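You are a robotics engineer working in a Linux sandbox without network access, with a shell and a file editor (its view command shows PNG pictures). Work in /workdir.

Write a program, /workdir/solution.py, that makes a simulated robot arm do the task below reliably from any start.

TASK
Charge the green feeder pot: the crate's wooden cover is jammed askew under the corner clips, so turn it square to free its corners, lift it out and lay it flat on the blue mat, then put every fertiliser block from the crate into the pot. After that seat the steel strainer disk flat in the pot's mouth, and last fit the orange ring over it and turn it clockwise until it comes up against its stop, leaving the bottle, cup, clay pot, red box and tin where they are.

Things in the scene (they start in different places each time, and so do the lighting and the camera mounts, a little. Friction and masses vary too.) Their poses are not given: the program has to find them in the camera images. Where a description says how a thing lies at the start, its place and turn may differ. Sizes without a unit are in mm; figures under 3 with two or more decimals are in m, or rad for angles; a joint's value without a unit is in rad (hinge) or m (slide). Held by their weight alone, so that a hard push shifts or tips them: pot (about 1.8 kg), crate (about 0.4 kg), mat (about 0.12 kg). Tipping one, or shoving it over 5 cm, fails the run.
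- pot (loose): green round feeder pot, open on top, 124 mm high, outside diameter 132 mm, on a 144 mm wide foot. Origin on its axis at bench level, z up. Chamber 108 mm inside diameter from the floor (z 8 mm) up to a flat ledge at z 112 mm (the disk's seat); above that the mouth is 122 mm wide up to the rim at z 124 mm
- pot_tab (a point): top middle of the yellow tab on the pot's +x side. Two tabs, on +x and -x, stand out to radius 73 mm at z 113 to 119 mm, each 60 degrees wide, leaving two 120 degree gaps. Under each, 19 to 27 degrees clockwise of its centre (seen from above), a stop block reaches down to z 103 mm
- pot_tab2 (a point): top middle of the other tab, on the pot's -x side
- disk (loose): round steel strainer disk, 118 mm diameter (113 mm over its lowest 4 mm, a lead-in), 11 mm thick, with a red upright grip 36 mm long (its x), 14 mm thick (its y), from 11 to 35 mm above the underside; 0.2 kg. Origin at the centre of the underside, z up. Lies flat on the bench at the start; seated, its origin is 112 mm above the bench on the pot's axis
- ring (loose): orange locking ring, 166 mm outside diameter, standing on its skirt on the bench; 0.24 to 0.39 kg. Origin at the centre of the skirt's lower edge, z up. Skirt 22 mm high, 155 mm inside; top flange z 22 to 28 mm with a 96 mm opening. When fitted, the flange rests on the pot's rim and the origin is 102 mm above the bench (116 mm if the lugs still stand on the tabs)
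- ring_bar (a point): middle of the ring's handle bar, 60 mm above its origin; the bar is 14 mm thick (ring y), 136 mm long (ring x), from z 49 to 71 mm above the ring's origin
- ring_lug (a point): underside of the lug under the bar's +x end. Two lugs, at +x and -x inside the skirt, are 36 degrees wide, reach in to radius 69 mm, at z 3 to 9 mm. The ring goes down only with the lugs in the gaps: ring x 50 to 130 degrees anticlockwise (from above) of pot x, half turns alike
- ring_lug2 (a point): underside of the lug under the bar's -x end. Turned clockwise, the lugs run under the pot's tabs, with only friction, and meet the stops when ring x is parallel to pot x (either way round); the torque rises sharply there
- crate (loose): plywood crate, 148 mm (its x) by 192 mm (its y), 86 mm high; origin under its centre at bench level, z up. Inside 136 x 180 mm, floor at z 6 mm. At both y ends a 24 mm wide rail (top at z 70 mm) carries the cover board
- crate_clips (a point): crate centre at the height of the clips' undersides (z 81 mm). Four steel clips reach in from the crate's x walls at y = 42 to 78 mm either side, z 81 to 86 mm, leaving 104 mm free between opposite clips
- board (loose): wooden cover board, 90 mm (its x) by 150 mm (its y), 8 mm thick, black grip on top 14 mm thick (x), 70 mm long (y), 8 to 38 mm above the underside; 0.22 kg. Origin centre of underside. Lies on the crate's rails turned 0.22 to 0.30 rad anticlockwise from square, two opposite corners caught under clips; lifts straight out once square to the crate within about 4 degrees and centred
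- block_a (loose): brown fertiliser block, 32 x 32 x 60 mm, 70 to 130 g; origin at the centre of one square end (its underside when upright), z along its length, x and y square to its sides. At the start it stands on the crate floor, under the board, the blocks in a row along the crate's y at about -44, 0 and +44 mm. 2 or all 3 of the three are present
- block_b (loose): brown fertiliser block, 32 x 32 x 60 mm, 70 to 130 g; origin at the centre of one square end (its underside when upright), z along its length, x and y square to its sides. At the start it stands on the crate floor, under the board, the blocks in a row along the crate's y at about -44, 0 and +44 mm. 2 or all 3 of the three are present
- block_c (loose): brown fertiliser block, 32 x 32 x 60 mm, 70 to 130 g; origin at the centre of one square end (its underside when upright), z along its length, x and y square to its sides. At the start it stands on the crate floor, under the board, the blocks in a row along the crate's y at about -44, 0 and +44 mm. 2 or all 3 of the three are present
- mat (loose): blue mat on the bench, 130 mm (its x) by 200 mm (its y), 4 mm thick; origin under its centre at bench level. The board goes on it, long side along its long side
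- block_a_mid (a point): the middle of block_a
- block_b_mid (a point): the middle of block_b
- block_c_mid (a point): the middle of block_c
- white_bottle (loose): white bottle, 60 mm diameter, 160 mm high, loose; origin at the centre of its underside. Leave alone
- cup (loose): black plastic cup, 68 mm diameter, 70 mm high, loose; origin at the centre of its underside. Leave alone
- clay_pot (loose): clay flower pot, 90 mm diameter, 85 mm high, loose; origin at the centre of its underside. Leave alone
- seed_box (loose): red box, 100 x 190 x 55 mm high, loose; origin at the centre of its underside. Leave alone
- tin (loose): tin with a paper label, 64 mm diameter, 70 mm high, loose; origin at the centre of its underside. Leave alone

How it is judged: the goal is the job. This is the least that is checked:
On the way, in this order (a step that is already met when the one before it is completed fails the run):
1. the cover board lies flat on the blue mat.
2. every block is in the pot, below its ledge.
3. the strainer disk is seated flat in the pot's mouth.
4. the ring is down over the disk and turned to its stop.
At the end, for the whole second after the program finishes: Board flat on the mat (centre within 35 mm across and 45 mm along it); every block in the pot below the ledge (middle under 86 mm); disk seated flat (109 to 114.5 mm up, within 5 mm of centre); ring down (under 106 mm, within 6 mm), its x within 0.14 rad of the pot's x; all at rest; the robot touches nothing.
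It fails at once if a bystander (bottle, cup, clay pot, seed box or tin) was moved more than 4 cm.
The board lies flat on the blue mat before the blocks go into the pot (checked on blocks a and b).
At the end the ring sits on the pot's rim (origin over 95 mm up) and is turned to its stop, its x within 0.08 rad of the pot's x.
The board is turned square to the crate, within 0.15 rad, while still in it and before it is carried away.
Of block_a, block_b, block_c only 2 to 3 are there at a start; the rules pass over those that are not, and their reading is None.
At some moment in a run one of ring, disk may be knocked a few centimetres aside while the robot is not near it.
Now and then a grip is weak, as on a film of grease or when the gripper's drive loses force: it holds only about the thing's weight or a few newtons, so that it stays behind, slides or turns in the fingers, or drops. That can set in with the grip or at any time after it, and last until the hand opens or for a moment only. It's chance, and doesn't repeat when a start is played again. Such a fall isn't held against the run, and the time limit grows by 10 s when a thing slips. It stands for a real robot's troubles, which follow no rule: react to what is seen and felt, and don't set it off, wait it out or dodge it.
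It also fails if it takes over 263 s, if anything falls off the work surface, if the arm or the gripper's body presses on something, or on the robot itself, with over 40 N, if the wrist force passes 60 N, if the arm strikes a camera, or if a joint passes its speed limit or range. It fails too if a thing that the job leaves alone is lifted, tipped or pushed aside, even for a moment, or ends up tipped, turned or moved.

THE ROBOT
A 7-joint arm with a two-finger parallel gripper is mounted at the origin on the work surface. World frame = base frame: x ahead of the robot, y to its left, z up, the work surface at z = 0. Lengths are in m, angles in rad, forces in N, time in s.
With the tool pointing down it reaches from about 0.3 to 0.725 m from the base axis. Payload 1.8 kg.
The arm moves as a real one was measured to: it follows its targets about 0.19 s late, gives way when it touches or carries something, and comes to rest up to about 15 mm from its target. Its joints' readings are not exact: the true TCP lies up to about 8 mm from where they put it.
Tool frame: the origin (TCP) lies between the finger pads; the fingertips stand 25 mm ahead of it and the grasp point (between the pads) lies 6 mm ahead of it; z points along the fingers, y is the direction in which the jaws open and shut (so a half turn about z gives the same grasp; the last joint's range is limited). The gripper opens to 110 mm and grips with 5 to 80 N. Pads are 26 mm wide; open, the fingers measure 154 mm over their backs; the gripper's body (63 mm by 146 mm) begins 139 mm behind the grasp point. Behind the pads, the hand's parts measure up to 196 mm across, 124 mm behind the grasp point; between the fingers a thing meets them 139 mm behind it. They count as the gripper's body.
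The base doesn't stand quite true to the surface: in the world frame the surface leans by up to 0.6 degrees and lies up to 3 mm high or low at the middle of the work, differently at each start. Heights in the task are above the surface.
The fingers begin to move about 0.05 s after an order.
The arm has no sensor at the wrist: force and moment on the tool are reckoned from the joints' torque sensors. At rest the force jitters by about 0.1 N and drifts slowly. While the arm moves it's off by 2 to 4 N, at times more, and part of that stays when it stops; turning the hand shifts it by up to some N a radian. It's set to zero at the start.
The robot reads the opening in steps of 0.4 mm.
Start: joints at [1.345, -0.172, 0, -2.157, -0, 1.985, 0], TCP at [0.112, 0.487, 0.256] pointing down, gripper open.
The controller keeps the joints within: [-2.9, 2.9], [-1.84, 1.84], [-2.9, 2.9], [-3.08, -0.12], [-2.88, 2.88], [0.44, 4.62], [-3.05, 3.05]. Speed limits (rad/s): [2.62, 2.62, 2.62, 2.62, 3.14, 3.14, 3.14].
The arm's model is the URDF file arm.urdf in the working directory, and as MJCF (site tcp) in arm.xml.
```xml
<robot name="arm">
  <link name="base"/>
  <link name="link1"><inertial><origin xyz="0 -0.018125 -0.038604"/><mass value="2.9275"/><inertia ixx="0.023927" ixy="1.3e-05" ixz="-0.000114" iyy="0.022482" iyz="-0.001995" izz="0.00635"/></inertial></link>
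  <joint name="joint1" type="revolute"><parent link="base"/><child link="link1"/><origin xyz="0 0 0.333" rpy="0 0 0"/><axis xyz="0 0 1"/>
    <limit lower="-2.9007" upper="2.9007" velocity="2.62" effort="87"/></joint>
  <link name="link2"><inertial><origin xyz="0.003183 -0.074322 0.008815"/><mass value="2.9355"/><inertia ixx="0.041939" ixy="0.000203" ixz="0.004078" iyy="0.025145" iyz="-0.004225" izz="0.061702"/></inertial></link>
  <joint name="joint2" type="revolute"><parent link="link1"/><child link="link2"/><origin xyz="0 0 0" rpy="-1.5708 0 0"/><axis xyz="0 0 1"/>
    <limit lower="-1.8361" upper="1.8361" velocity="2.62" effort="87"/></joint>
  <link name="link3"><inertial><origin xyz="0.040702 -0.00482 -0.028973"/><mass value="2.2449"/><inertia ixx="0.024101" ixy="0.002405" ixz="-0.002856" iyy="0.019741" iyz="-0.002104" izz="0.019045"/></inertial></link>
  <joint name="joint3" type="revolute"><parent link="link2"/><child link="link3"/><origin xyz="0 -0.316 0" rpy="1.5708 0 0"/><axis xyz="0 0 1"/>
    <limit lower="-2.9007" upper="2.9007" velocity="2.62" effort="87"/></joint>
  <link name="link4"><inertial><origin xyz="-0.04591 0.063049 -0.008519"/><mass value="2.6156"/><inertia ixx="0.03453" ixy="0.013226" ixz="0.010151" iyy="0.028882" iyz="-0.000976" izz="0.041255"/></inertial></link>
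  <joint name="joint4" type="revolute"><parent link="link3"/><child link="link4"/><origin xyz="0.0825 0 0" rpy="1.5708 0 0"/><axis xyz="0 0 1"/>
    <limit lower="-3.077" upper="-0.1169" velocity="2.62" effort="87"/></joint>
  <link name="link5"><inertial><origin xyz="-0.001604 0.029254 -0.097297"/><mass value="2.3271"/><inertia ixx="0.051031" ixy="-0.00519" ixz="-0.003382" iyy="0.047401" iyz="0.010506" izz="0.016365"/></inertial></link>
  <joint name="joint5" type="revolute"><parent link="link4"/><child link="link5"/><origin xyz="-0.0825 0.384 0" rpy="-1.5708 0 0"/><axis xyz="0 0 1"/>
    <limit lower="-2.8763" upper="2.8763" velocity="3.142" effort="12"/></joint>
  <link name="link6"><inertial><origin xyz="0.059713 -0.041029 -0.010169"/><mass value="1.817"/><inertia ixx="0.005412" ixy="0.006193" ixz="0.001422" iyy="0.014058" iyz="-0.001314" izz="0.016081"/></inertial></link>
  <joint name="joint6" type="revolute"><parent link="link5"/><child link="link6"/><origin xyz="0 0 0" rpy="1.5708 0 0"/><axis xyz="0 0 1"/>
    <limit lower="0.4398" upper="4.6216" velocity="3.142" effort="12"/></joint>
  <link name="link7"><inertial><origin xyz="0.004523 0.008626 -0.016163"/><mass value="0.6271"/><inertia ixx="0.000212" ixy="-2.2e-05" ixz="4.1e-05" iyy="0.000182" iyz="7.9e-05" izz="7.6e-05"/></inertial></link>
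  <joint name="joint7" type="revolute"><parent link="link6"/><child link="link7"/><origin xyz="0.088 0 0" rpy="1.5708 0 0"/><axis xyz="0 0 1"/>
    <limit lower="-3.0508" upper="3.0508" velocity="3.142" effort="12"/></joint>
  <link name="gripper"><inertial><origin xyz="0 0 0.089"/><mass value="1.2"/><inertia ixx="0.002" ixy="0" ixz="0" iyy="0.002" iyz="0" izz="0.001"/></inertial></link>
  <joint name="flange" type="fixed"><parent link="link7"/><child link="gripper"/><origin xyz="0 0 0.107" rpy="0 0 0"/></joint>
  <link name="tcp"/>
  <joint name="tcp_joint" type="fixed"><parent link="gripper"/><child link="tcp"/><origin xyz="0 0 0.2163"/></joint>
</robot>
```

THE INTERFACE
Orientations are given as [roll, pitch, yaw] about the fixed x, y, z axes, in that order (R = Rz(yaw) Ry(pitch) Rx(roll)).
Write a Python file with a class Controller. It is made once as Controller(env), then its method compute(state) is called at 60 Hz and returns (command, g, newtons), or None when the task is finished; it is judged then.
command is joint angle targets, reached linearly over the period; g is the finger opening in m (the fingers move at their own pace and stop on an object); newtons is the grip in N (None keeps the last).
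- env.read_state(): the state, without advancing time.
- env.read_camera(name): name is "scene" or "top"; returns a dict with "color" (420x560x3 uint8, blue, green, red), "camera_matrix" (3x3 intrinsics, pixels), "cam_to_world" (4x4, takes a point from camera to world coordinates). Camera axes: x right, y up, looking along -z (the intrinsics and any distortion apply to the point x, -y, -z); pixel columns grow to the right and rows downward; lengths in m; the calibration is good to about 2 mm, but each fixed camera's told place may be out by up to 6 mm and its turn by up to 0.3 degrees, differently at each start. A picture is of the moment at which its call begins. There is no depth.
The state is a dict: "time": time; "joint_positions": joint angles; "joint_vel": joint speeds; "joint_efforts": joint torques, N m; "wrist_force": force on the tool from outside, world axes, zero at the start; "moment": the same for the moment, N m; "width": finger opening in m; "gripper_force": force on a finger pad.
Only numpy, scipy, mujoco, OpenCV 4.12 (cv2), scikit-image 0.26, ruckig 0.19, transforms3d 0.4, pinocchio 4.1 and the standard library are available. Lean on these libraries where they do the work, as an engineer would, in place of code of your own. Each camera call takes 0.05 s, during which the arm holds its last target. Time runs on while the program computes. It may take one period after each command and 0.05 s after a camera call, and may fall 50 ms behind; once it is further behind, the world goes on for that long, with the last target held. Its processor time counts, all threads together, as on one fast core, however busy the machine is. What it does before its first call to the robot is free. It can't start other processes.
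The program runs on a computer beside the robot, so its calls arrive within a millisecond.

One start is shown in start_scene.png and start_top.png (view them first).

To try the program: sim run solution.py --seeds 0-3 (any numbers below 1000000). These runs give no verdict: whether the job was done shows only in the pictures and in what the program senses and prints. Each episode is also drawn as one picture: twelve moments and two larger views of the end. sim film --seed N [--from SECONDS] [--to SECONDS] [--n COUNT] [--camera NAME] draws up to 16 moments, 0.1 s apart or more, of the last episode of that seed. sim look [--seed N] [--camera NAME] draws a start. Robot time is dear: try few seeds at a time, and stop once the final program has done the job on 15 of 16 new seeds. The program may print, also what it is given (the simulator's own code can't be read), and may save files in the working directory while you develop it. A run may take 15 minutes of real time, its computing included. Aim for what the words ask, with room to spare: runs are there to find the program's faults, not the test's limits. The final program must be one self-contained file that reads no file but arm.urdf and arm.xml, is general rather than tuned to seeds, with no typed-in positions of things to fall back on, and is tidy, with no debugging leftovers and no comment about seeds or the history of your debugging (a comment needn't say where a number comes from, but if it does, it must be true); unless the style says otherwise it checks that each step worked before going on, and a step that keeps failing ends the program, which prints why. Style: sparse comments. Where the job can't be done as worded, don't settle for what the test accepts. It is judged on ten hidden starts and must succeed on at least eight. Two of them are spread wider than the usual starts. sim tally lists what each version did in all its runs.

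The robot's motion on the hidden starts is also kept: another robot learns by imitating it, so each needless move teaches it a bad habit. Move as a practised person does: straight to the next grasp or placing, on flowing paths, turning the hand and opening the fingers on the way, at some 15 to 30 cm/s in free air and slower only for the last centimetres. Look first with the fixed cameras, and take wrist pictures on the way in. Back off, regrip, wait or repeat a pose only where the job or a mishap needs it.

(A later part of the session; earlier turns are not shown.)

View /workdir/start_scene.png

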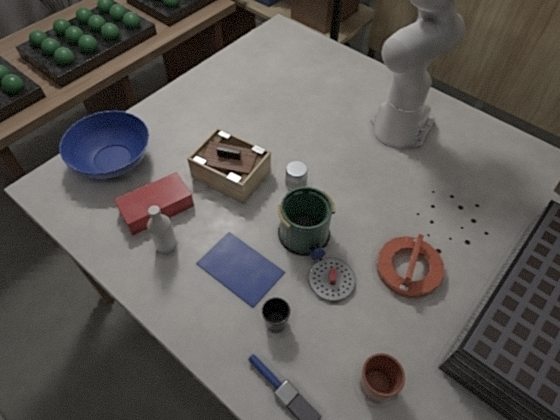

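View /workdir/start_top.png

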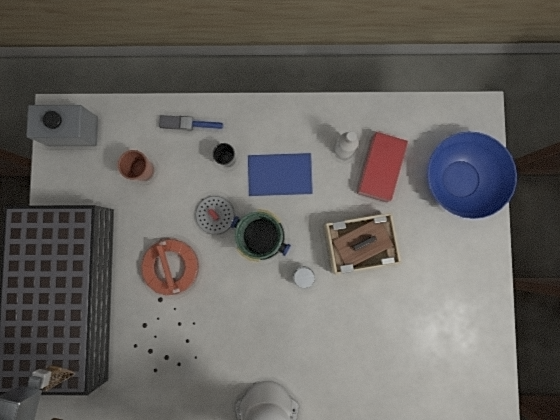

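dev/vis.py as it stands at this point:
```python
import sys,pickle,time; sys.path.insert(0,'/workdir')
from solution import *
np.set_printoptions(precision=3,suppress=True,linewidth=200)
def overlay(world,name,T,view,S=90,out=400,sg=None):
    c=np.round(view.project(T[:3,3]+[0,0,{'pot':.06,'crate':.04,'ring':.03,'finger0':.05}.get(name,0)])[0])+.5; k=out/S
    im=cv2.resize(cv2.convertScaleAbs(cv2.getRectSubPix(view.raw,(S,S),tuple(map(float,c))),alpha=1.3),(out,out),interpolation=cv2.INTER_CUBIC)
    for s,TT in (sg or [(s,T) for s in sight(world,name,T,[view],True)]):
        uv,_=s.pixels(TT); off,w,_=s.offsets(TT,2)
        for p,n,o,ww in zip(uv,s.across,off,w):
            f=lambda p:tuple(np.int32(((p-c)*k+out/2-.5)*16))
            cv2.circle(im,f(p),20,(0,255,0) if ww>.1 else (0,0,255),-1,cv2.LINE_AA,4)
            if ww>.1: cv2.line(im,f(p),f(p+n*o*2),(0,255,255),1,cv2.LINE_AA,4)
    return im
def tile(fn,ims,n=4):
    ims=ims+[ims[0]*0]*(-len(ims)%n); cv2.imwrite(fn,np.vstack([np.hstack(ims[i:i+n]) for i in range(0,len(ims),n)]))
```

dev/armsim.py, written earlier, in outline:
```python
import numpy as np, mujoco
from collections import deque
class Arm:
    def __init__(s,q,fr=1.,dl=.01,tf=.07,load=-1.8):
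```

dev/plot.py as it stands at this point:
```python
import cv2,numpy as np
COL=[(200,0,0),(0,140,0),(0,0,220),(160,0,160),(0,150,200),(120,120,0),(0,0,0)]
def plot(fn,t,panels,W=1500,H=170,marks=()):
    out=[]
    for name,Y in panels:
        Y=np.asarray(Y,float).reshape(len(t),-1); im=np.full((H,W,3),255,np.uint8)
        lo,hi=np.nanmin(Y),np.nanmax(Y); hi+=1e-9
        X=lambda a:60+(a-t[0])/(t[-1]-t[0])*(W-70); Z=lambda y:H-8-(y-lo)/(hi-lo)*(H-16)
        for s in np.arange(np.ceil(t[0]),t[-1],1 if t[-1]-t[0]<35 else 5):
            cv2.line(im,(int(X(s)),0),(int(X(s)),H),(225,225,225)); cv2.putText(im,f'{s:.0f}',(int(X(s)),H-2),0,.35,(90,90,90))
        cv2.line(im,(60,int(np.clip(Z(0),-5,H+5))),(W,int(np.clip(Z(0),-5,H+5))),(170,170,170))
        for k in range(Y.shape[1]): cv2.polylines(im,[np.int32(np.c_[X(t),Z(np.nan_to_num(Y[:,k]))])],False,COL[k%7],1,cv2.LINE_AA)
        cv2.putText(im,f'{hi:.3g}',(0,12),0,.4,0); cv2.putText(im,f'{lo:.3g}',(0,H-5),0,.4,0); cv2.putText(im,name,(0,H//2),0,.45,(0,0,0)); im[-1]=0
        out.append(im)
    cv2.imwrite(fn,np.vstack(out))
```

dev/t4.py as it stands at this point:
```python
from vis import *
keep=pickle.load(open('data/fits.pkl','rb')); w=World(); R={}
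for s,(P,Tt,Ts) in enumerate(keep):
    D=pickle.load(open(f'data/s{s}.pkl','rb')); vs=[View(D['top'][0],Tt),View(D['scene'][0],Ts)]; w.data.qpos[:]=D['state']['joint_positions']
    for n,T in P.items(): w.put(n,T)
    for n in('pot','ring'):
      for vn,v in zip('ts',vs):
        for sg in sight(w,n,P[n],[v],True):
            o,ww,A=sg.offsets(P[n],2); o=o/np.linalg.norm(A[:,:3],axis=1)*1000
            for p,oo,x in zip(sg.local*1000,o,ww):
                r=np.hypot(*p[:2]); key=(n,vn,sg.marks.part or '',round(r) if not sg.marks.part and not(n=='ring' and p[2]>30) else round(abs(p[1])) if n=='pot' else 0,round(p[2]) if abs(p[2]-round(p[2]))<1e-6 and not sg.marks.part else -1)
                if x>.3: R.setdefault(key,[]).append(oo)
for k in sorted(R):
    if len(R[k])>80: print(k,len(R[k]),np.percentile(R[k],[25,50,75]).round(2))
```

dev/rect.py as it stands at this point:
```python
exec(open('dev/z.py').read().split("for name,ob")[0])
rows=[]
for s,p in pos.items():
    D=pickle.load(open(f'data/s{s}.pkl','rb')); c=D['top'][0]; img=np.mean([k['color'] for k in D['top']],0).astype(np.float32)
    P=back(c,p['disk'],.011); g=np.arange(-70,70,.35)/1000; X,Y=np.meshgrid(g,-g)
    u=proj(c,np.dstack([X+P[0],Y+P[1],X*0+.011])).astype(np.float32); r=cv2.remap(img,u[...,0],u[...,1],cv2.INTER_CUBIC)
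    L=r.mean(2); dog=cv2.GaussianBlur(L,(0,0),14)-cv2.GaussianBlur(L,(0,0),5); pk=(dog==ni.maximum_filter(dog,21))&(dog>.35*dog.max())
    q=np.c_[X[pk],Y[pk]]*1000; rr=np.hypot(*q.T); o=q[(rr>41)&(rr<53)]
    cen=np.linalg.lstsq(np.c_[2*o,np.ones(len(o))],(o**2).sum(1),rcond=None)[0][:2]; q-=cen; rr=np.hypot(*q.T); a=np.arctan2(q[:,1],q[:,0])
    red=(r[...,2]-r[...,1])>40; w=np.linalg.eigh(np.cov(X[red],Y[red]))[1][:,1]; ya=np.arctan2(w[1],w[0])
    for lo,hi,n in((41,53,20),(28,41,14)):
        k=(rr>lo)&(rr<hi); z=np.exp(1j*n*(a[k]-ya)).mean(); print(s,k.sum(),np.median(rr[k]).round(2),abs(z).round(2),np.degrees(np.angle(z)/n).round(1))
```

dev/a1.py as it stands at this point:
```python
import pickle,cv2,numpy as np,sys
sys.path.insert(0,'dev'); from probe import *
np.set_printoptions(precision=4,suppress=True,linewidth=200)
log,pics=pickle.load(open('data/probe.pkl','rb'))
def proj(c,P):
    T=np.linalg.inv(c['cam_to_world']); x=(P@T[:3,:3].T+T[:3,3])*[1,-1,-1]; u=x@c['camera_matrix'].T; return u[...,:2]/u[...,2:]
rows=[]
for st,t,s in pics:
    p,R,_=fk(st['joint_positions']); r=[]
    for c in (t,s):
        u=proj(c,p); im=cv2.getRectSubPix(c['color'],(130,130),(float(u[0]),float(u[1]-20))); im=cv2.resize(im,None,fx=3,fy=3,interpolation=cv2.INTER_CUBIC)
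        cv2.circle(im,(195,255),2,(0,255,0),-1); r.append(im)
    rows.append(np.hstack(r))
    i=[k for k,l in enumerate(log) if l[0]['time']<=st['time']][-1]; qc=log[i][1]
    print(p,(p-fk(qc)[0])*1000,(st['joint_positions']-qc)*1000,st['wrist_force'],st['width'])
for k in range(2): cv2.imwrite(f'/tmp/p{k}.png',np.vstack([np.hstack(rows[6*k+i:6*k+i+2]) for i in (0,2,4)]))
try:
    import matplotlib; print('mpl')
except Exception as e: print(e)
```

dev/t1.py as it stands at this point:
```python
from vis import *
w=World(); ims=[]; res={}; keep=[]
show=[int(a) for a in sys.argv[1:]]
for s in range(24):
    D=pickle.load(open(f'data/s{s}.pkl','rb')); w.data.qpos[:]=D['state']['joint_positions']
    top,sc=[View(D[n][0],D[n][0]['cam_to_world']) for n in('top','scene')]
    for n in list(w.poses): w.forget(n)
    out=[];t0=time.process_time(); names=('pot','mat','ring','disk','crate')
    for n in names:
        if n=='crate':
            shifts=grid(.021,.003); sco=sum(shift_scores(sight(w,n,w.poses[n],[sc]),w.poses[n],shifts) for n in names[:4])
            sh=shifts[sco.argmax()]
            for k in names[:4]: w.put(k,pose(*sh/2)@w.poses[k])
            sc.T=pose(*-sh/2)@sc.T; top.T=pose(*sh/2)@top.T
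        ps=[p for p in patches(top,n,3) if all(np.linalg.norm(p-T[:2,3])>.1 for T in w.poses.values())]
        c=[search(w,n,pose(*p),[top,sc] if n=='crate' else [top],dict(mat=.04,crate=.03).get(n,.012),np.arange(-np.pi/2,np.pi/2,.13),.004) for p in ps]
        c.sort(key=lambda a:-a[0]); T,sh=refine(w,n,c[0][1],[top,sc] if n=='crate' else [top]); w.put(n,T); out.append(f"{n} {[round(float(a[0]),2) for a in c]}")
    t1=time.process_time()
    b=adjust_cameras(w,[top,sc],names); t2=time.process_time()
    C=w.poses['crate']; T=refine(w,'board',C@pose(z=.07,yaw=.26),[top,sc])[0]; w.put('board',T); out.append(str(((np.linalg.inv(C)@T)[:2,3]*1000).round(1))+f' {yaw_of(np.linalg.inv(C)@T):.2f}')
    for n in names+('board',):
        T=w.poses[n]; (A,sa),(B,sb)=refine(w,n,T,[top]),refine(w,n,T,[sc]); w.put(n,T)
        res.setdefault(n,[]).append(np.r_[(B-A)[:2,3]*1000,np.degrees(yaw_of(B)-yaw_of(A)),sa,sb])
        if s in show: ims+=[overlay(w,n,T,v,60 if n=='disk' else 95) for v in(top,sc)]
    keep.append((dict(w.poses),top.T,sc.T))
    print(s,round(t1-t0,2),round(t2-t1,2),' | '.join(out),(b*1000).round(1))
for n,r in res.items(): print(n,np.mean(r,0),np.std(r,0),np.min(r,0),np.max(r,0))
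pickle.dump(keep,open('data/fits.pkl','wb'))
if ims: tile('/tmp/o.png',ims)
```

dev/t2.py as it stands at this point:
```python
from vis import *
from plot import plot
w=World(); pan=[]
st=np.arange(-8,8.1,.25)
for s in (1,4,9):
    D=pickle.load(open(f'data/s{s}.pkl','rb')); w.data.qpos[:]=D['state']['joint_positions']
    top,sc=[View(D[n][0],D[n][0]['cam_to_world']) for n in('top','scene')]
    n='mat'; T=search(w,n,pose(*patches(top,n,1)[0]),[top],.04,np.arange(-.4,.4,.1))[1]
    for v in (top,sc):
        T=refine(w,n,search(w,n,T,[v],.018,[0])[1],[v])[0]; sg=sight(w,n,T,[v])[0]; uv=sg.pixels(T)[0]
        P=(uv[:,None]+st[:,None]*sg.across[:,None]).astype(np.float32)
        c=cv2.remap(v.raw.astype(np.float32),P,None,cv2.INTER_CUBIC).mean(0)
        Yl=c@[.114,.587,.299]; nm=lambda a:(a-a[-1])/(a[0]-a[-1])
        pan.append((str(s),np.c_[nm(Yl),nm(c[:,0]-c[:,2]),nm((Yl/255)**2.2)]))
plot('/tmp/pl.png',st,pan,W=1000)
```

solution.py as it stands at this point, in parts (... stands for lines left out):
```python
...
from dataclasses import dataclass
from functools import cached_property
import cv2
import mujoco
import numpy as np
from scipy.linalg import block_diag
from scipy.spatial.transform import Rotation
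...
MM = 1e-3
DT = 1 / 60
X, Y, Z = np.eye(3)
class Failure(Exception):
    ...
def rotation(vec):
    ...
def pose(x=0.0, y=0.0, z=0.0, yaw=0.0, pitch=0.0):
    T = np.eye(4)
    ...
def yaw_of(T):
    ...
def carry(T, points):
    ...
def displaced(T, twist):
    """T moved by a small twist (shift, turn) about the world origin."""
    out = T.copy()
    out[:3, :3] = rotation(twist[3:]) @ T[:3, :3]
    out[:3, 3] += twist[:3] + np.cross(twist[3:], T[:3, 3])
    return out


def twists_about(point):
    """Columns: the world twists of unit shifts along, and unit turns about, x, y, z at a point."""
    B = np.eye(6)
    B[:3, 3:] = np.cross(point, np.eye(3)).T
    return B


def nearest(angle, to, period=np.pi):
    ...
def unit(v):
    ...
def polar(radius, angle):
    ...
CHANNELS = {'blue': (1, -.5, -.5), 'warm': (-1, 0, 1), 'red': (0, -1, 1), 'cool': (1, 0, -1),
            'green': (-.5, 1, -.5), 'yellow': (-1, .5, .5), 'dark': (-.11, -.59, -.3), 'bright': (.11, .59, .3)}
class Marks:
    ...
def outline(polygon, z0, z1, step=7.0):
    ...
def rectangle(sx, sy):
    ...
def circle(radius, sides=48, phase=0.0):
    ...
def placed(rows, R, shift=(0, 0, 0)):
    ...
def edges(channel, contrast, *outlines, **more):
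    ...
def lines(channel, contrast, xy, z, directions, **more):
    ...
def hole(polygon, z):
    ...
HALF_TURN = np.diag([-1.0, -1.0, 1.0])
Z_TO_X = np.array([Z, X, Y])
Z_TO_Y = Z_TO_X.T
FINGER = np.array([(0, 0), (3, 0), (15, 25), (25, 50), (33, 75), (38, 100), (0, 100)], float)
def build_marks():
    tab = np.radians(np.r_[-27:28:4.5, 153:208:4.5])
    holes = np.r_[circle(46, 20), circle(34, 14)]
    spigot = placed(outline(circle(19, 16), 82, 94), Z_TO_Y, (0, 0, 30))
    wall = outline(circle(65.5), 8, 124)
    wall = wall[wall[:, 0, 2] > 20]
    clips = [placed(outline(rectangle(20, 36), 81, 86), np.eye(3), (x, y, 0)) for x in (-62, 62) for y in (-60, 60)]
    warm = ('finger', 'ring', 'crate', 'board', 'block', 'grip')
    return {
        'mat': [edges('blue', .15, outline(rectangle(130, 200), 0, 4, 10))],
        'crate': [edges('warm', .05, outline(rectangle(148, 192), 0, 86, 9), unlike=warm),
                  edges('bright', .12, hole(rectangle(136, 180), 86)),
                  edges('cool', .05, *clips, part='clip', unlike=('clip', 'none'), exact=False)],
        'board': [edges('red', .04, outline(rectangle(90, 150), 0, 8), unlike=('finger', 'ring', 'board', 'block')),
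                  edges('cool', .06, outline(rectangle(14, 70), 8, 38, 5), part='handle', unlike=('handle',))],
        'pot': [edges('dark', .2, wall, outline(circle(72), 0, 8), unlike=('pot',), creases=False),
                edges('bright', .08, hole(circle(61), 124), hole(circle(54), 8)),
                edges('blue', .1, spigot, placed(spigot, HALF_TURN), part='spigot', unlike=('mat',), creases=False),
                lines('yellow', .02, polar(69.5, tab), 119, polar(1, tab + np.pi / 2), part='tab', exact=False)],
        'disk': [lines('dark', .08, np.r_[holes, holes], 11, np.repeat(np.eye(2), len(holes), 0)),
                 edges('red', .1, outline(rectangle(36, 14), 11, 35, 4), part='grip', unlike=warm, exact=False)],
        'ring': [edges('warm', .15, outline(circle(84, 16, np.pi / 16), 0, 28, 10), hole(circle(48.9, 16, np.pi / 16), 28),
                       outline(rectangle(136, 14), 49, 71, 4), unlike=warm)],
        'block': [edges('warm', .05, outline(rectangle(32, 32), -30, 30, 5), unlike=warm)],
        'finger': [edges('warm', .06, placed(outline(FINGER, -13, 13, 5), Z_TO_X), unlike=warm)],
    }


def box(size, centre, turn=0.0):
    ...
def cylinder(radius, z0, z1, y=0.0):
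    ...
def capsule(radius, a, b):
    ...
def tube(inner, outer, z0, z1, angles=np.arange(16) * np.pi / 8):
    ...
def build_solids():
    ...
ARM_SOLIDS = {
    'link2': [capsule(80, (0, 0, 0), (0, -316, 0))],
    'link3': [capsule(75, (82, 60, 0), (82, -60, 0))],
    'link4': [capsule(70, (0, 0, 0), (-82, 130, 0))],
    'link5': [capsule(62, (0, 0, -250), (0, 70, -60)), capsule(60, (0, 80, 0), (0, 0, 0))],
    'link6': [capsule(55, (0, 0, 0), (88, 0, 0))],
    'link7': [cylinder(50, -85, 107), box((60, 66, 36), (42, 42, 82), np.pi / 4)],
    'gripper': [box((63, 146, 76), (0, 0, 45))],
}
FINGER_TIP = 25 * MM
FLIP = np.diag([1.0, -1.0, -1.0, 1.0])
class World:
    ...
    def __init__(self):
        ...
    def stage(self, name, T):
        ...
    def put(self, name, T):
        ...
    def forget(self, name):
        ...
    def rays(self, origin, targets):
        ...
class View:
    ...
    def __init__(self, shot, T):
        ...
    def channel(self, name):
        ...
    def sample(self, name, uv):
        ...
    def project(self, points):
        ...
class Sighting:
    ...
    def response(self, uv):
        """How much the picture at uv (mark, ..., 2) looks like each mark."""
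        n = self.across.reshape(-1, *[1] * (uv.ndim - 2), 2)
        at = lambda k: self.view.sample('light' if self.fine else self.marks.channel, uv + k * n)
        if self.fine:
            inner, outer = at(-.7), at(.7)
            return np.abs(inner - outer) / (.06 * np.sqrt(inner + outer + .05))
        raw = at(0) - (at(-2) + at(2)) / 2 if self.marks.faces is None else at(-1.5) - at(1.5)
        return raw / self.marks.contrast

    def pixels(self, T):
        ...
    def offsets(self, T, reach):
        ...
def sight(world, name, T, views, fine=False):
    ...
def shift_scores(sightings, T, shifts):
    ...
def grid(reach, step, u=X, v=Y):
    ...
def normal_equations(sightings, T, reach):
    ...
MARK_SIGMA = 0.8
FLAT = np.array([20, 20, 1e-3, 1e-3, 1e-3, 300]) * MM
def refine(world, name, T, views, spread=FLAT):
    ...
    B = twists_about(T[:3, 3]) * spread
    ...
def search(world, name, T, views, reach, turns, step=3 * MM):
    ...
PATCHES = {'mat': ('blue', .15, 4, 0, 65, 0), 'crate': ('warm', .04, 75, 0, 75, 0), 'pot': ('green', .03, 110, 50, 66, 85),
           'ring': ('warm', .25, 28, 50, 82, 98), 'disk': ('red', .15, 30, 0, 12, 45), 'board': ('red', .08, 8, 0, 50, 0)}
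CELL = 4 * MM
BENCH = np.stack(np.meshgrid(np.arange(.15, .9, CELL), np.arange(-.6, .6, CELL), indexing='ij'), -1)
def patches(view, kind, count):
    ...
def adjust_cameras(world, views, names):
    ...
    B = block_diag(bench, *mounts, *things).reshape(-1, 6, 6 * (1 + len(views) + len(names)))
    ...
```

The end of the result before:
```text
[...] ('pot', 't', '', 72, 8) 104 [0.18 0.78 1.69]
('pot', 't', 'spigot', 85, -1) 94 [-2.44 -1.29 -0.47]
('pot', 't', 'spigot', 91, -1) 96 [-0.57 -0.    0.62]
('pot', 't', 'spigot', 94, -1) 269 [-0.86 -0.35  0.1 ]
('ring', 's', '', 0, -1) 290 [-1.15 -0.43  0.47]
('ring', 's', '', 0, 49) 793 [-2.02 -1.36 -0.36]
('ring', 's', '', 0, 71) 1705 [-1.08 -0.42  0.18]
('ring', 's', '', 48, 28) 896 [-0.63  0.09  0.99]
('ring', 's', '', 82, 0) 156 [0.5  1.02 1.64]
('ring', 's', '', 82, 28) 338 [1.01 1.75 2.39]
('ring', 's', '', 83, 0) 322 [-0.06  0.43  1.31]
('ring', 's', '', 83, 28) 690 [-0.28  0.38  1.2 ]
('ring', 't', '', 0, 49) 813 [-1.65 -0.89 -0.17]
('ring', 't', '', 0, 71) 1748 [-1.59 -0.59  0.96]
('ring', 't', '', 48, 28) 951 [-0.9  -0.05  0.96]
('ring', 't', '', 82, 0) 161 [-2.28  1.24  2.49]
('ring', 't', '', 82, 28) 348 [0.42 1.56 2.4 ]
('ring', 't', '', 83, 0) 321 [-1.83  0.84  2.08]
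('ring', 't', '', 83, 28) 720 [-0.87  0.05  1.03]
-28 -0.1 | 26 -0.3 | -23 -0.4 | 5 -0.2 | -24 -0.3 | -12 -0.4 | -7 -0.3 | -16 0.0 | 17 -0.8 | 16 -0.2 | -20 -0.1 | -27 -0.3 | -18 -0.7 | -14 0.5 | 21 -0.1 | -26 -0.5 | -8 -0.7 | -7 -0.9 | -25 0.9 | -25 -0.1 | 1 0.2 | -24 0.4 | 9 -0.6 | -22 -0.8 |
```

```bash
cd /workdir; python - <<'E'
s=open('solution.py').read()
s=s.replace("""            return np.abs(inner - outer) / (.06 * np.sqrt(inner + outer + .05))
""","""            step = {'bright': inner - outer, 'dark': outer - inner}.get(self.marks.channel, np.abs(inner - outer))
            return step / (.06 * np.sqrt(inner + outer + .05))
""")
open('solution.py','w').write(s)
E
cat > dev/t5.py <<'E'
from vis import *
keep=pickle.load(open('data/fits.pkl','rb')); w=World(); VS=[]
for s,(P,Tt,Ts) in enumerate(keep):
    D=pickle.load(open(f'data/s{s}.pkl','rb')); vs=[View(D[n][0],D[n][0]['cam_to_world']) for n in('top','scene')]; w.data.qpos[:]=D['state']['joint_positions']
    vs[0].T=Tt;vs[1].T=Ts
    for n,T in P.items(): w.put(n,T)
    adjust_cameras(w,vs,('mat','disk','crate')); VS.append((dict(w.poses),vs))
def test(label,n,marks):
    w.marks[n]=marks; r=[]
    for P,vs in VS:
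        for k,T in P.items(): w.put(k,T)
        (A,sa),(B,sb)=[refine(w,n,P[n],[v]) for v in vs]
        r.append(np.r_[(B-A)[:2,3]*1000,(A-P[n])[:2,3]*1000,(B-P[n])[:2,3]*1000,np.degrees(yaw_of(B)-yaw_of(A)),sa,sb])
    print(f'{label:14}',np.mean(r,0).round(2),np.std(r,0).round(2))
base=w.marks['pot']; rest=base[2:]
def W(r):
    wall = outline(circle(r), 8, 124); return wall[wall[:, 0, 2] > 20]
for r in(64.5,65.5):
  out=edges('dark', .2, W(r), outline(circle(72), 0, 8), unlike=('pot',), creases=False)
  test(f'outer{r}','pot',[out]+rest)
  test('+61sil','pot',[out,edges('bright', .08, hole(circle(61), 124),creases=False)]+rest)
  test('+61sil+54','pot',[out,edges('bright', .08, hole(circle(61), 124),creases=False),edges('bright', .08, hole(circle(54), 8))]+rest)
  a=np.arange(48)*np.pi/24
  test('+ridge','pot',[out,lines('bright',.04,polar(63.5,a),124,polar(1,a+np.pi/2))]+rest)
warm = ('finger', 'ring', 'crate', 'board', 'block', 'grip')
for lab,o,i in(('ph0',circle(84.6,16),circle(48.9,16)),('circ',circle(83.7,32),circle(48.4,32)),('ph0b',circle(84.6,16),circle(48,16))):
  for cr in(True,False):
    test(lab+str(cr),'ring',[edges('warm', .15, outline(o, 0, 28, 8), hole(i, 28),outline(rectangle(136, 13), 50, 71, 6), unlike=warm,creases=cr)])
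E
python dev/t5.py
```

```text
outer64.5      [-0.89 -0.03  0.37 -0.25 -0.52 -0.28  0.26  0.8   0.85] [0.49 0.62 0.51 0.39 0.54 0.62 2.68 0.08 0.09]
+61sil         [-1.2  -0.32  0.32 -0.16 -0.88 -0.48  0.09  0.77  0.82] [0.45 0.52 0.48 0.33 0.48 0.42 2.15 0.07 0.06]
+61sil+54      [-1.26 -0.38  0.36 -0.12 -0.9  -0.5   0.01  0.76  0.77] [0.41 0.49 0.46 0.3  0.48 0.42 2.03 0.06 0.08]
+ridge         [-0.93 -0.16  0.22 -0.19 -0.7  -0.35 -0.07  0.6   0.64] [0.42 0.53 0.49 0.38 0.49 0.38 1.67 0.06 0.04]
outer65.5      [-0.56  0.11  0.29 -0.44 -0.27 -0.33 -0.56  0.8   0.79] [0.5  0.56 0.65 0.54 0.51 0.34 2.17 0.1  0.08]
+61sil         [-0.99 -0.19  0.24 -0.35 -0.75 -0.54 -0.19  0.78  0.78] [0.58 0.65 0.58 0.47 0.5  0.34 1.89 0.09 0.07]
+61sil+54      [-1.04 -0.23  0.28 -0.33 -0.76 -0.57 -0.19  0.76  0.74] [0.48 0.49 0.47 0.36 0.5  0.33 1.7  0.08 0.08]
+ridge         [-0.76 -0.06  0.24 -0.34 -0.52 -0.4   0.24  0.61  0.63] [0.42 0.44 0.39 0.36 0.48 0.35 2.32 0.06 0.04]
ph0True        [ 0.2   0.29 -0.44 -0.43 -0.24 -0.14  0.06  0.82  0.82] [0.63 0.59 0.48 0.5  0.58 0.33 0.5  0.04 0.05]
ph0False       [ 0.08  0.32 -0.47 -0.47 -0.39 -0.15 -0.03  0.83  0.84] [0.72 0.67 0.51 0.5  0.6  0.35 0.55 0.04 0.04]
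circTrue       [ 0.19  0.23 -0.45 -0.37 -0.26 -0.14 -0.    0.81  0.83] [0.65 0.6  0.5  0.52 0.56 0.31 0.53 0.04 0.05]
circFalse      [ 0.1   0.27 -0.49 -0.44 -0.39 -0.16 -0.1   0.83  0.84] [0.73 0.62 0.55 0.51 0.59 0.28 0.7  0.04 0.04]
ph0bTrue       [ 0.29  0.3  -0.46 -0.4  -0.16 -0.1   0.05  0.82  0.83] [0.64 0.62 0.49 0.55 0.57 0.33 0.51 0.04 0.04]
ph0bFalse      [ 0.28  0.52 -0.52 -0.6  -0.24 -0.07 -0.03  0.83  0.83] [0.77 0.74 0.55 0.54 0.62 0.38 0.58 0.04 0.04]
```

```bash
cd /workdir; python - <<'E'
s=open('solution.py').read()
s=s.replace("""                edges('bright', .08, hole(circle(61), 124), hole(circle(54), 8)),
""","""                lines('bright', .04, polar(63.5, rim), 124, polar(1, rim + np.pi / 2)),
""").replace("    holes = np.r_","    rim = np.arange(48) * np.pi / 24\n    holes = np.r_")
s=s.replace("""outline(circle(84, 16, np.pi / 16), 0, 28, 10), hole(circle(48.9, 16, np.pi / 16), 28),
                       outline(rectangle(136, 14), 49, 71, 4)""","""outline(circle(84.6, 16), 0, 28, 8), hole(circle(48, 16), 28),
                       outline(rectangle(136, 13), 50, 71, 6)""")
open('solution.py','w').write(s)
E
python dev/t1.py | tail -6
cat > dev/t6.py <<'E'
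from vis import *
keep=pickle.load(open('data/fits.pkl','rb')); w=World(); P,Tt,Ts=keep[0]
for n,T in P.items(): w.put(n,T)
log,pics=pickle.load(open('data/probe.pkl','rb')); ims=[]
for i in (0,1,2,5,6,11):
    st,_,c=pics[i]; v=View(c,Ts); w.data.qpos[:]=st['joint_positions']; mujoco.mj_kinematics(w.model,w.data)
    H=np.eye(4); H[:3,:3]=w.data.site_xmat[0].reshape(3,3); H[:3,3]=w.data.site_xpos[0]; H=H@pose(z=FINGER_TIP)@FLIP
    def sg(H,fine):
        F=[H@pose(yaw=k*np.pi)@pose(y=st['width']/2) for k in(0,1)]
        for k in(0,1): w.stage(f'finger{k}',F[k])
        return [(s,F[k]) for k in(0,1) for s in sight(w,f'finger{k}',F[k],[v],fine)]
    sh=grid(.015,.001,v.T[:3,0],v.T[:3,1]); b=sum(shift_scores([s],T,sh) for s,T in sg(H,False)); print(sh[b.argmax()]*1000,b.max()); H=pose(*sh[b.argmax()])@H
    ims.append(overlay(w,'finger0',H,v,100 if i in(0,2) else 70,560,sg(H,True)))
tile('/tmp/o.png',ims,3)
E
python dev/t6.py
```

View /tmp/o.png

```text
pot [-0.745 -0.097  0.479  0.607  0.629] [0.428 0.375 2.656 0.057 0.047] [-1.545 -0.726 -2.773  0.476  0.529] [ 0.276  0.641 10.444  0.768  0.72 ]
mat [ 0.258  0.295 -0.025  0.967  0.969] [0.261 0.33  0.108 0.002 0.006] [-0.355 -0.337 -0.259  0.966  0.941] [0.653 0.847 0.299 0.971 0.971]
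ring [0.157 0.188 0.065 0.818 0.828] [0.34  0.449 0.505 0.041 0.042] [-0.461 -0.632 -0.886  0.728  0.756] [1.037 1.169 0.984 0.886 0.891]
disk [-0.07  -0.111 -0.066  0.958  0.956] [0.292 0.22  0.123 0.    0.006] [-0.784 -0.567 -0.268  0.958  0.928] [0.414 0.441 0.158 0.958 0.958]
crate [-0.206 -0.275 -0.11   0.816  0.747] [0.349 0.348 0.26  0.062 0.079] [-0.884 -0.814 -0.503  0.728  0.58 ] [0.706 0.401 0.618 0.946 0.872]
board [-0.387 -0.454 -0.809  0.827  0.758] [0.713 1.127 0.829 0.062 0.042] [-1.566 -3.303 -2.971  0.711  0.698] [0.9   1.741 0.607 0.93  0.842]
[-4.566  3.974  0.594] 1.5820540543440935
[-3.86   1.932  1.169] 1.6675763130187988
[-4.002  5.803 -0.562] 1.5097982984802034
[17.088 -0.952 -8.723] 0.16288825869560242
[-4.566  3.974  0.594] 1.3653040332954471
[-3.343  5.051 -0.565] 1.3005986440749395
```

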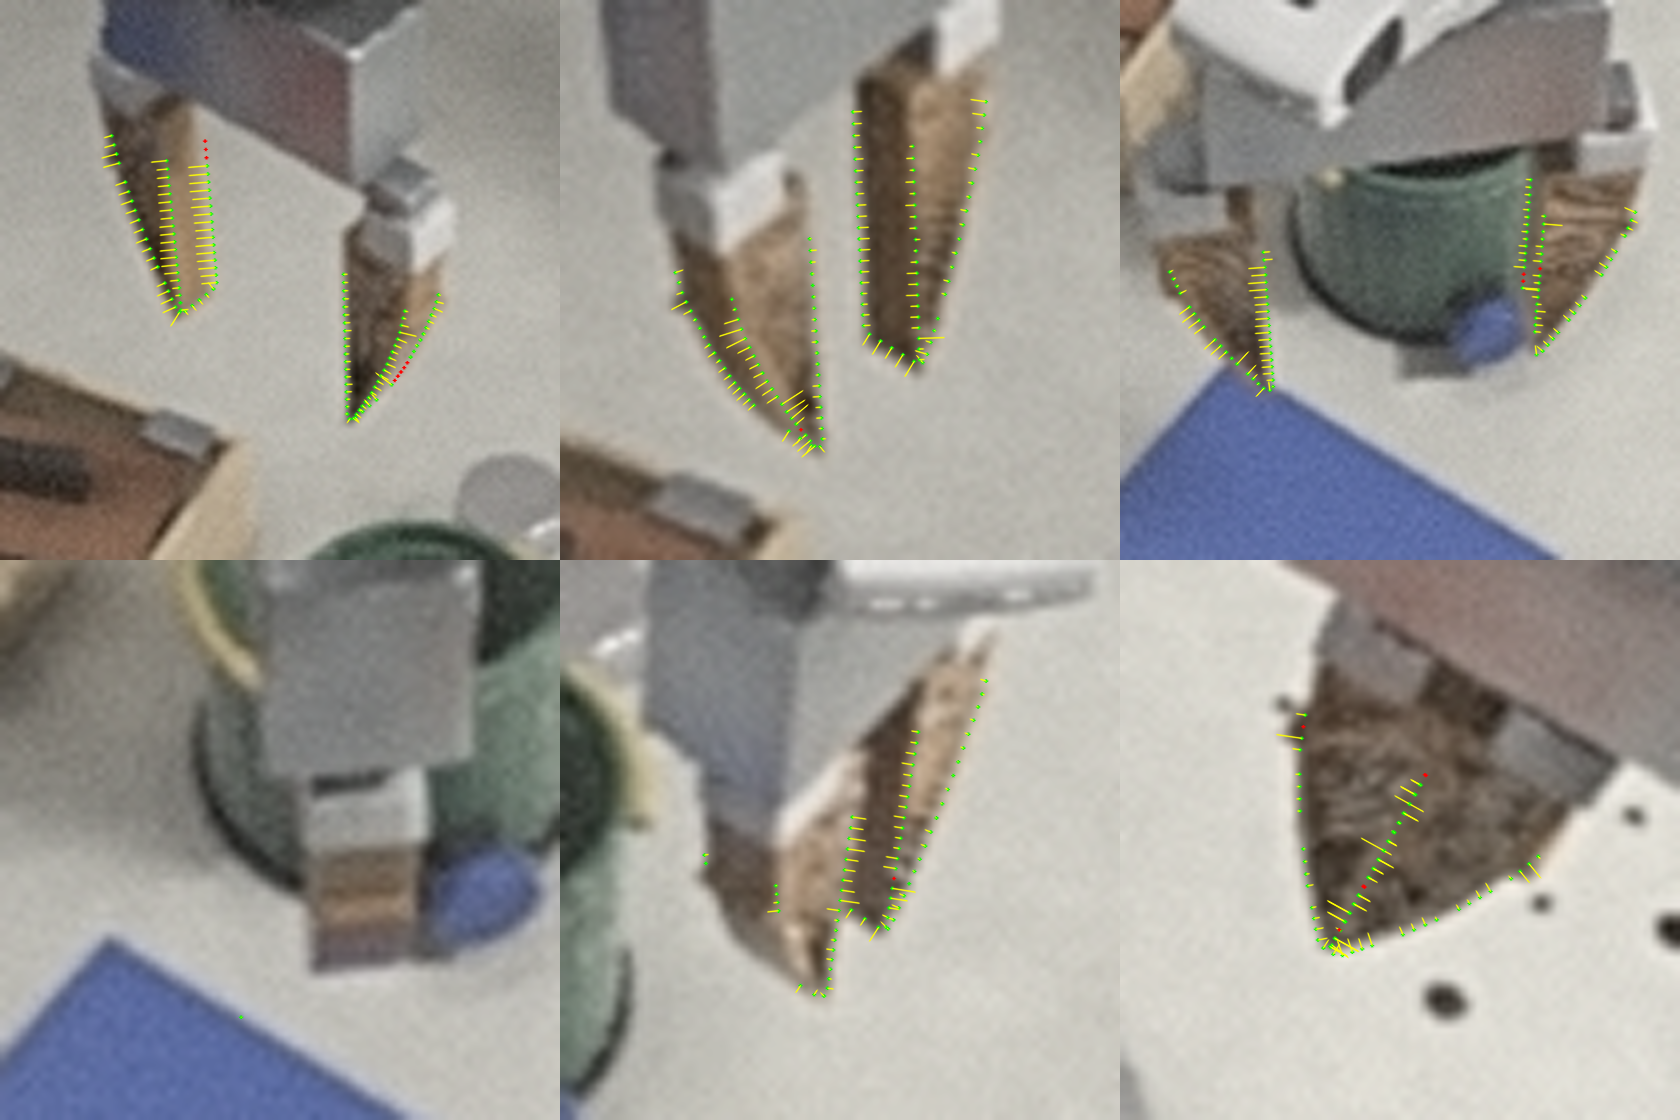

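```bash
cd /workdir; cat >> solution.py <<'E'


# ---------------------------------------------------------------- the arm

class Kinematics:
    """Pose of the hand frame: origin between the fingertips, y along the jaws, z back up the fingers.

    The errors are a twist of the base (6), joint offsets (7) and a local shift (3).
    """
    TIP = pose(z=25 * MM) @ np.diag([1.0, -1.0, -1.0, 1.0])

    def __init__(self):
        self.model = mujoco.MjModel.from_xml_path('arm.xml')
        self.data = mujoco.MjData(self.model)

    def hand(self, q, errors):
        """The hand's pose, and its world twist per unit of each error."""
        self.data.qpos[:] = q + errors[6:13]
        mujoco.mj_kinematics(self.model, self.data)
        T = np.eye(4)
        T[:3, :3], T[:3, 3] = self.data.site_xmat[0].reshape(3, 3), self.data.site_xpos[0]
        T = displaced(T @ self.TIP, errors[:6])
        T[:3, 3] += errors[13:16]
        joints = np.c_[np.cross(self.data.xanchor, self.data.xaxis), self.data.xaxis].T
        return T, np.c_[np.eye(6), joints, np.eye(6, 3)]

    def jacobian(self, point):
        axes = self.data.xaxis
        return np.c_[np.cross(axes, point - self.data.xanchor), axes].T

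    def solve(self, target, q, errors):
        """Joint angles for a hand pose near that of q; joint 3 stays as it is."""
        q, free = q.copy(), [0, 1, 3, 4, 5, 6]
        for _ in range(2):
            T, _ = self.hand(q, errors)
            J = self.jacobian(T[:3, 3])[:, free]
            q[free] += np.linalg.solve(J.T @ J + 1e-5 * np.eye(6), J.T @ difference(target, T))
        return q


@dataclass
class Stroke:
    """One smooth move of (x, y, z, yaw, pitch); strokes that overlap in time add up."""
    start: float
    duration: float
    ramp: float
    change: np.ndarray
    bow: np.ndarray

    @property
    def end(self):
        return self.start + self.duration

    def share(self, t):
        def ramped(u):
            r = min(max(u, 0), self.ramp)
            return (r - self.ramp / np.pi * np.sin(np.pi * r / self.ramp)) / 2 + max(u - self.ramp, 0)
        cruise = self.duration - self.ramp
        u = min(t - self.start, self.duration)
        return (ramped(u) - ramped(u - cruise)) / cruise

    def at(self, t):
        s = self.share(t)
        return self.change * s + self.bow * 4 * s * (1 - s)


class Arm:
    """Follows the planned strokes, making up for the servo's lag, friction and sag."""
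    AXES = ('x', 'y', 'z', 'yaw', 'pitch')
    LEVERS = np.array([1, 1, 1, .17, .4])
    ACCELERATION = 1.1
    INNER_RADIUS = .36
    LIMITS = np.array([(-2.9, 2.9), (-1.84, 1.84), (-2.9, 2.9), (-3.08, -.12), (-2.88, 2.88), (.44, 4.62), (-3.05, 3.05)])
    JOINT_STIFFNESS, JOINT_DAMPING = np.diag([40., 30, 50, 25, 35, 25, 10]), np.diag([4., 6, 5, 5, 3, 2, 1])
    FLANGE_STIFFNESS, FLANGE_DAMPING = np.diag([400.] * 3 + [15.] * 3), np.diag([37.] * 3 + [2.] * 3)
    FRICTION = np.array([.75, 1.2, .3, 1, .3, .55, .42])
    SERVO_LAG = .045
    GAINS = dict(p=.8, d=.08, i=4., fv=.02, fe=.004, fg=.5)

    def __init__(self, kinematics, state, errors):
        self.kin, self.time = kinematics, state['time']
        self.q, self.speed = state['joint_positions'].copy(), np.zeros(7)
        self.expected = np.array([self.q, self.q])
        self.errors = np.array([errors, errors])
        T, _ = kinematics.hand(self.q, errors)
        self.settled = np.r_[T[:3, 3], yaw_of(T), 0]
        self.strokes = []
        self.trim, self.feedback = np.zeros(7), np.zeros(7)
        self.miss = np.zeros(6)
        self.firm, self.load = True, 0.0

    @property
    def goal(self):
        return self.settled + sum(s.change for s in self.strokes)

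    def planned(self, t):
        return self.settled + sum(s.at(t) for s in self.strokes)

    def time_left(self):
        return max([s.end for s in self.strokes] + [self.time]) - self.time

    def stroke(self, speed, **targets):
        """A stroke that starts now and brings the goal to the given values."""
        goal = self.goal
        change = np.array([targets.get(a, g) for a, g in zip(self.AXES, goal)]) - goal
        middle = goal[:2] + change[:2] / 2
        bow = np.zeros(5)
        if np.linalg.norm(change[:2]) > .2:
            bow[:2] = unit(middle) * max(self.INNER_RADIUS - np.linalg.norm(middle), 0)
        length = max(np.linalg.norm(change[:3]), np.abs(change * self.LEVERS).max())
        ramp = max(min(np.pi / 2 * speed / self.ACCELERATION, np.sqrt(np.pi / 2 * length / self.ACCELERATION)), .22)
        return Stroke(self.time, max(length / speed, ramp) + ramp, ramp, change, bow)

    def move(self, speed, **targets):
        self.strokes.append(self.stroke(speed, **targets))
        return self.strokes[-1]

    def brake(self, seconds):
        now = self.planned(self.time)
        change = (self.planned(self.time + 1e-3) - now) / 1e-3 * seconds
        self.settled = now - change / 2
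        self.strokes = [Stroke(self.time - seconds, 2 * seconds, seconds, change, np.zeros(5))]

    def command(self, state, errors, ahead=0.0):
        """Joint targets for this period; `ahead` leads them when they are about to be held."""
        G = self.GAINS
        dt, self.time = max(state['time'] - self.time, DT), state['time']
        for s in [s for s in self.strokes if s.end < self.time]:
            self.settled = self.settled + s.change
            self.strokes.remove(s)
        smooth(self.errors, errors, dt, .09)
        q = self.kin.solve(pose(*self.planned(self.time)), self.q, self.errors[1])
        speed = (q - self.q) / dt
        acceleration = (speed - self.speed) / dt
        smooth(self.expected, (q + self.q) / 2, dt, self.SERVO_LAG)
        self.q, self.speed = q, speed

        T, _ = self.kin.hand(q, self.errors[1])
        flange, tip = self.kin.jacobian(self.kin.data.xpos[-1]), self.kin.jacobian(T[:3, 3])
        K = self.JOINT_STIFFNESS + flange.T @ self.FLANGE_STIFFNESS @ flange
        D = self.JOINT_DAMPING + flange.T @ self.FLANGE_DAMPING @ flange
        inertia = np.zeros(7)
        mujoco.mj_comPos(self.kin.model, self.kin.data)
        mujoco.mj_makeM(self.kin.model, self.kin.data)
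        mujoco.mj_mulM(self.kin.model, self.kin.data, inertia, acceleration)

        lag = self.expected[1] - state['joint_positions']
        lag_rate = (self.expected[0] - self.expected[1]) / self.SERVO_LAG - state['joint_vel']
        self.miss = tip @ lag
        if self.firm:
            pull = tip.T @ (self.miss * (G['kx'], G['kx'], G['kx'], G['kr'], G['kr'], 25)) + 5 * lag
            self.trim = np.clip(self.trim + G['i'] * min(dt, 2 * DT) * pull, -5, 5)
            self.feedback = G['p'] * pull + G['d'] * K @ lag_rate
        drift = speed / G['fv'] + (G['fg'] * np.tanh(lag / G['fe']) if self.firm else 0)
        torque = (D @ speed + inertia + self.FRICTION * np.tanh(drift) + tip[2] * self.load
                  + self.trim + self.feedback)
        target = q + ahead * speed + np.linalg.solve(K, torque)
        return np.clip(target, self.LIMITS[:, 0] + .02, self.LIMITS[:, 1] - .02)
E
python - <<'E'
s=open('/workdir/solution.py').read()
s=s.replace('''def twists_about''','''def difference(T, S):
    """Shift and turn that take frame S to frame T."""
    return np.r_[T[:3, 3] - S[:3, 3], Rotation.from_matrix(T[:3, :3] @ S[:3, :3].T).as_rotvec()]


def smooth(stages, value, dt, lag):
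    """Advance a chain of first-order filters in place."""
    for stage in stages:
        stage += (value - stage) * dt / (lag + dt / 2)
        value = stage


def twists_about''',1)
s=s.replace("stage += (value - stage) * dt / (lag + dt / 2)","stage += (value - stage) * (1 - np.exp(-dt / lag))")
open('/workdir/solution.py','w').write(s)
E
cat > dev/tune.py <<'E'
from vis import *
import armsim; from plot import plot
from multiprocessing import Pool
q0=np.array([1.345,-.172,0,-2.157,0,1.985,0]); E0=np.zeros(16)
def run(G,fr,dl=.025,tf=.052,fn=None):
    kin=Kinematics(); sim=armsim.Arm(q0,fr=fr,dl=dl,tf=tf,load=-1.3); sim.m.dof_frictionloss[:]=np.array([.85,1.35,.7,1.05,.5,.62,.45])*fr
    st=dict(time=0.,joint_positions=q0,joint_vel=np.zeros(7)); arm=Arm(kin,st,E0); arm.GAINS=G; L=[]; ends=[]; rng=np.random.default_rng(0)
    def tick():
        c=arm.command(st,E0); q,v=sim.step(c); st.update(time=st['time']+DT,joint_positions=q,joint_vel=v+rng.normal(0,.001,7))
        L.append(np.r_[st['time'],arm.miss,kin.hand(q,E0)[0][:3,3],kin.hand(c,E0)[0][:3,3]])
    for x,y,z,yaw in[(.5,-.25,.08,1.3),(.65,0,.02,1.6),(.45,-.28,.05,1.5),(.52,.05,.05,2.4),(.42,.3,.015,.5),(.52,.05,.13,.5),(.6,.25,.05,1.8),(.52,.05,.15,1.2)]:
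        arm.move(.25,z=.2)
        while arm.time_left()>.3: tick()
        arm.move(.27,x=x,y=y,yaw=yaw)
        while arm.time_left()>.4: tick()
        arm.move(.2,z=z+.015)
        while arm.time_left()>.25: tick()
        arm.move(.03,z=z); n=len(L)
        while arm.time_left()>0: tick()
        for _ in range(25): tick()
        ends.append(np.array(L[n:])[:,1:7])
    L=np.array(L); e=np.vstack(ends)
    if fn: plot(fn,L[:,0],[('pos',L[:,1:4]*1000),('rot',L[:,4:7]*1000),('v',np.gradient(L[:,7:10],axis=0)*60),('vcmd',np.gradient(L[:,10:13],axis=0)*60)],H=250)
    return np.r_[np.sqrt((e**2).mean(0))*1000,np.abs(e[:,:2]).max()*1000,np.abs(L[:,1:4]).max()*1000]
def ev(G): return np.mean([run(G,.8,.01,.07),run(G,1.2,.04,.04)],0)
if __name__=='__main__':
    base=dict(p=.8,d=.08,i=4.,fv=.02,fe=.004,fg=.5,kx=600,kr=20); L=[base]
    for k,vs in dict(p=(.3,1.5,2.5),d=(0,.04,.15),i=(2,7),fv=(.005,.05),fe=(.002,.001),fg=(0,1),kr=(10,40)).items(): L+=[base|{k:v} for v in vs]
    for G,r in zip(L,Pool(4).map(ev,L)): print({k:v for k,v in G.items() if v!=base[k]},r.round(2))
    run(base,1,fn='/tmp/pl.png')
E
time python dev/tune.py
```

View /tmp/pl.png

```text
{} [0.6  0.66 1.18 2.56 2.33 2.24 2.73 4.34]
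{'p': 0.3} [0.59 1.03 1.31 1.62 2.44 2.94 3.4  4.79]
{'p': 1.5} [ 81.25  26.95  23.09  76.59 231.65   5.96 158.   158.54]
{'p': 2.5} [ 340.6   719.04  196.12  700.31  656.98  586.44 1478.22 1481.4 ]
{'d': 0} [1.87 1.22 1.62 2.04 4.78 2.23 5.64 6.88]
{'d': 0.04} [0.82 0.64 1.22 1.91 2.53 1.86 3.34 5.27]
{'d': 0.15} [0.63 1.12 1.41 2.64 2.62 3.99 2.84 5.03]
{'i': 2} [0.59 0.94 1.1  2.3  1.94 3.56 2.1  5.2 ]
{'i': 7} [0.91 0.62 1.19 1.79 2.76 1.85 3.44 4.64]
{'fv': 0.005} [0.59 0.69 1.22 2.46 2.34 2.37 2.71 4.23]
{'fv': 0.05} [0.61 0.62 1.13 2.67 2.49 2.27 2.72 5.24]
{'fe': 0.002} [0.6  0.67 1.17 2.28 2.25 2.31 2.74 4.45]
{'fe': 0.001} [0.6  0.68 1.16 2.01 2.16 2.37 2.77 4.52]
{'fg': 0} [0.64 0.57 1.21 3.51 2.84 2.63 2.6  4.56]
{'fg': 1} [0.59 0.68 1.16 2.14 2.13 2.06 2.73 4.7 ]
{'kr': 10} [0.56 0.68 1.19 2.96 2.4  2.36 2.72 4.31]
{'kr': 40} [0.68 0.7  1.15 1.63 2.02 2.52 2.78 4.82]

real	1m19.821s
user	4m15.450s
sys	0m0.466s
```

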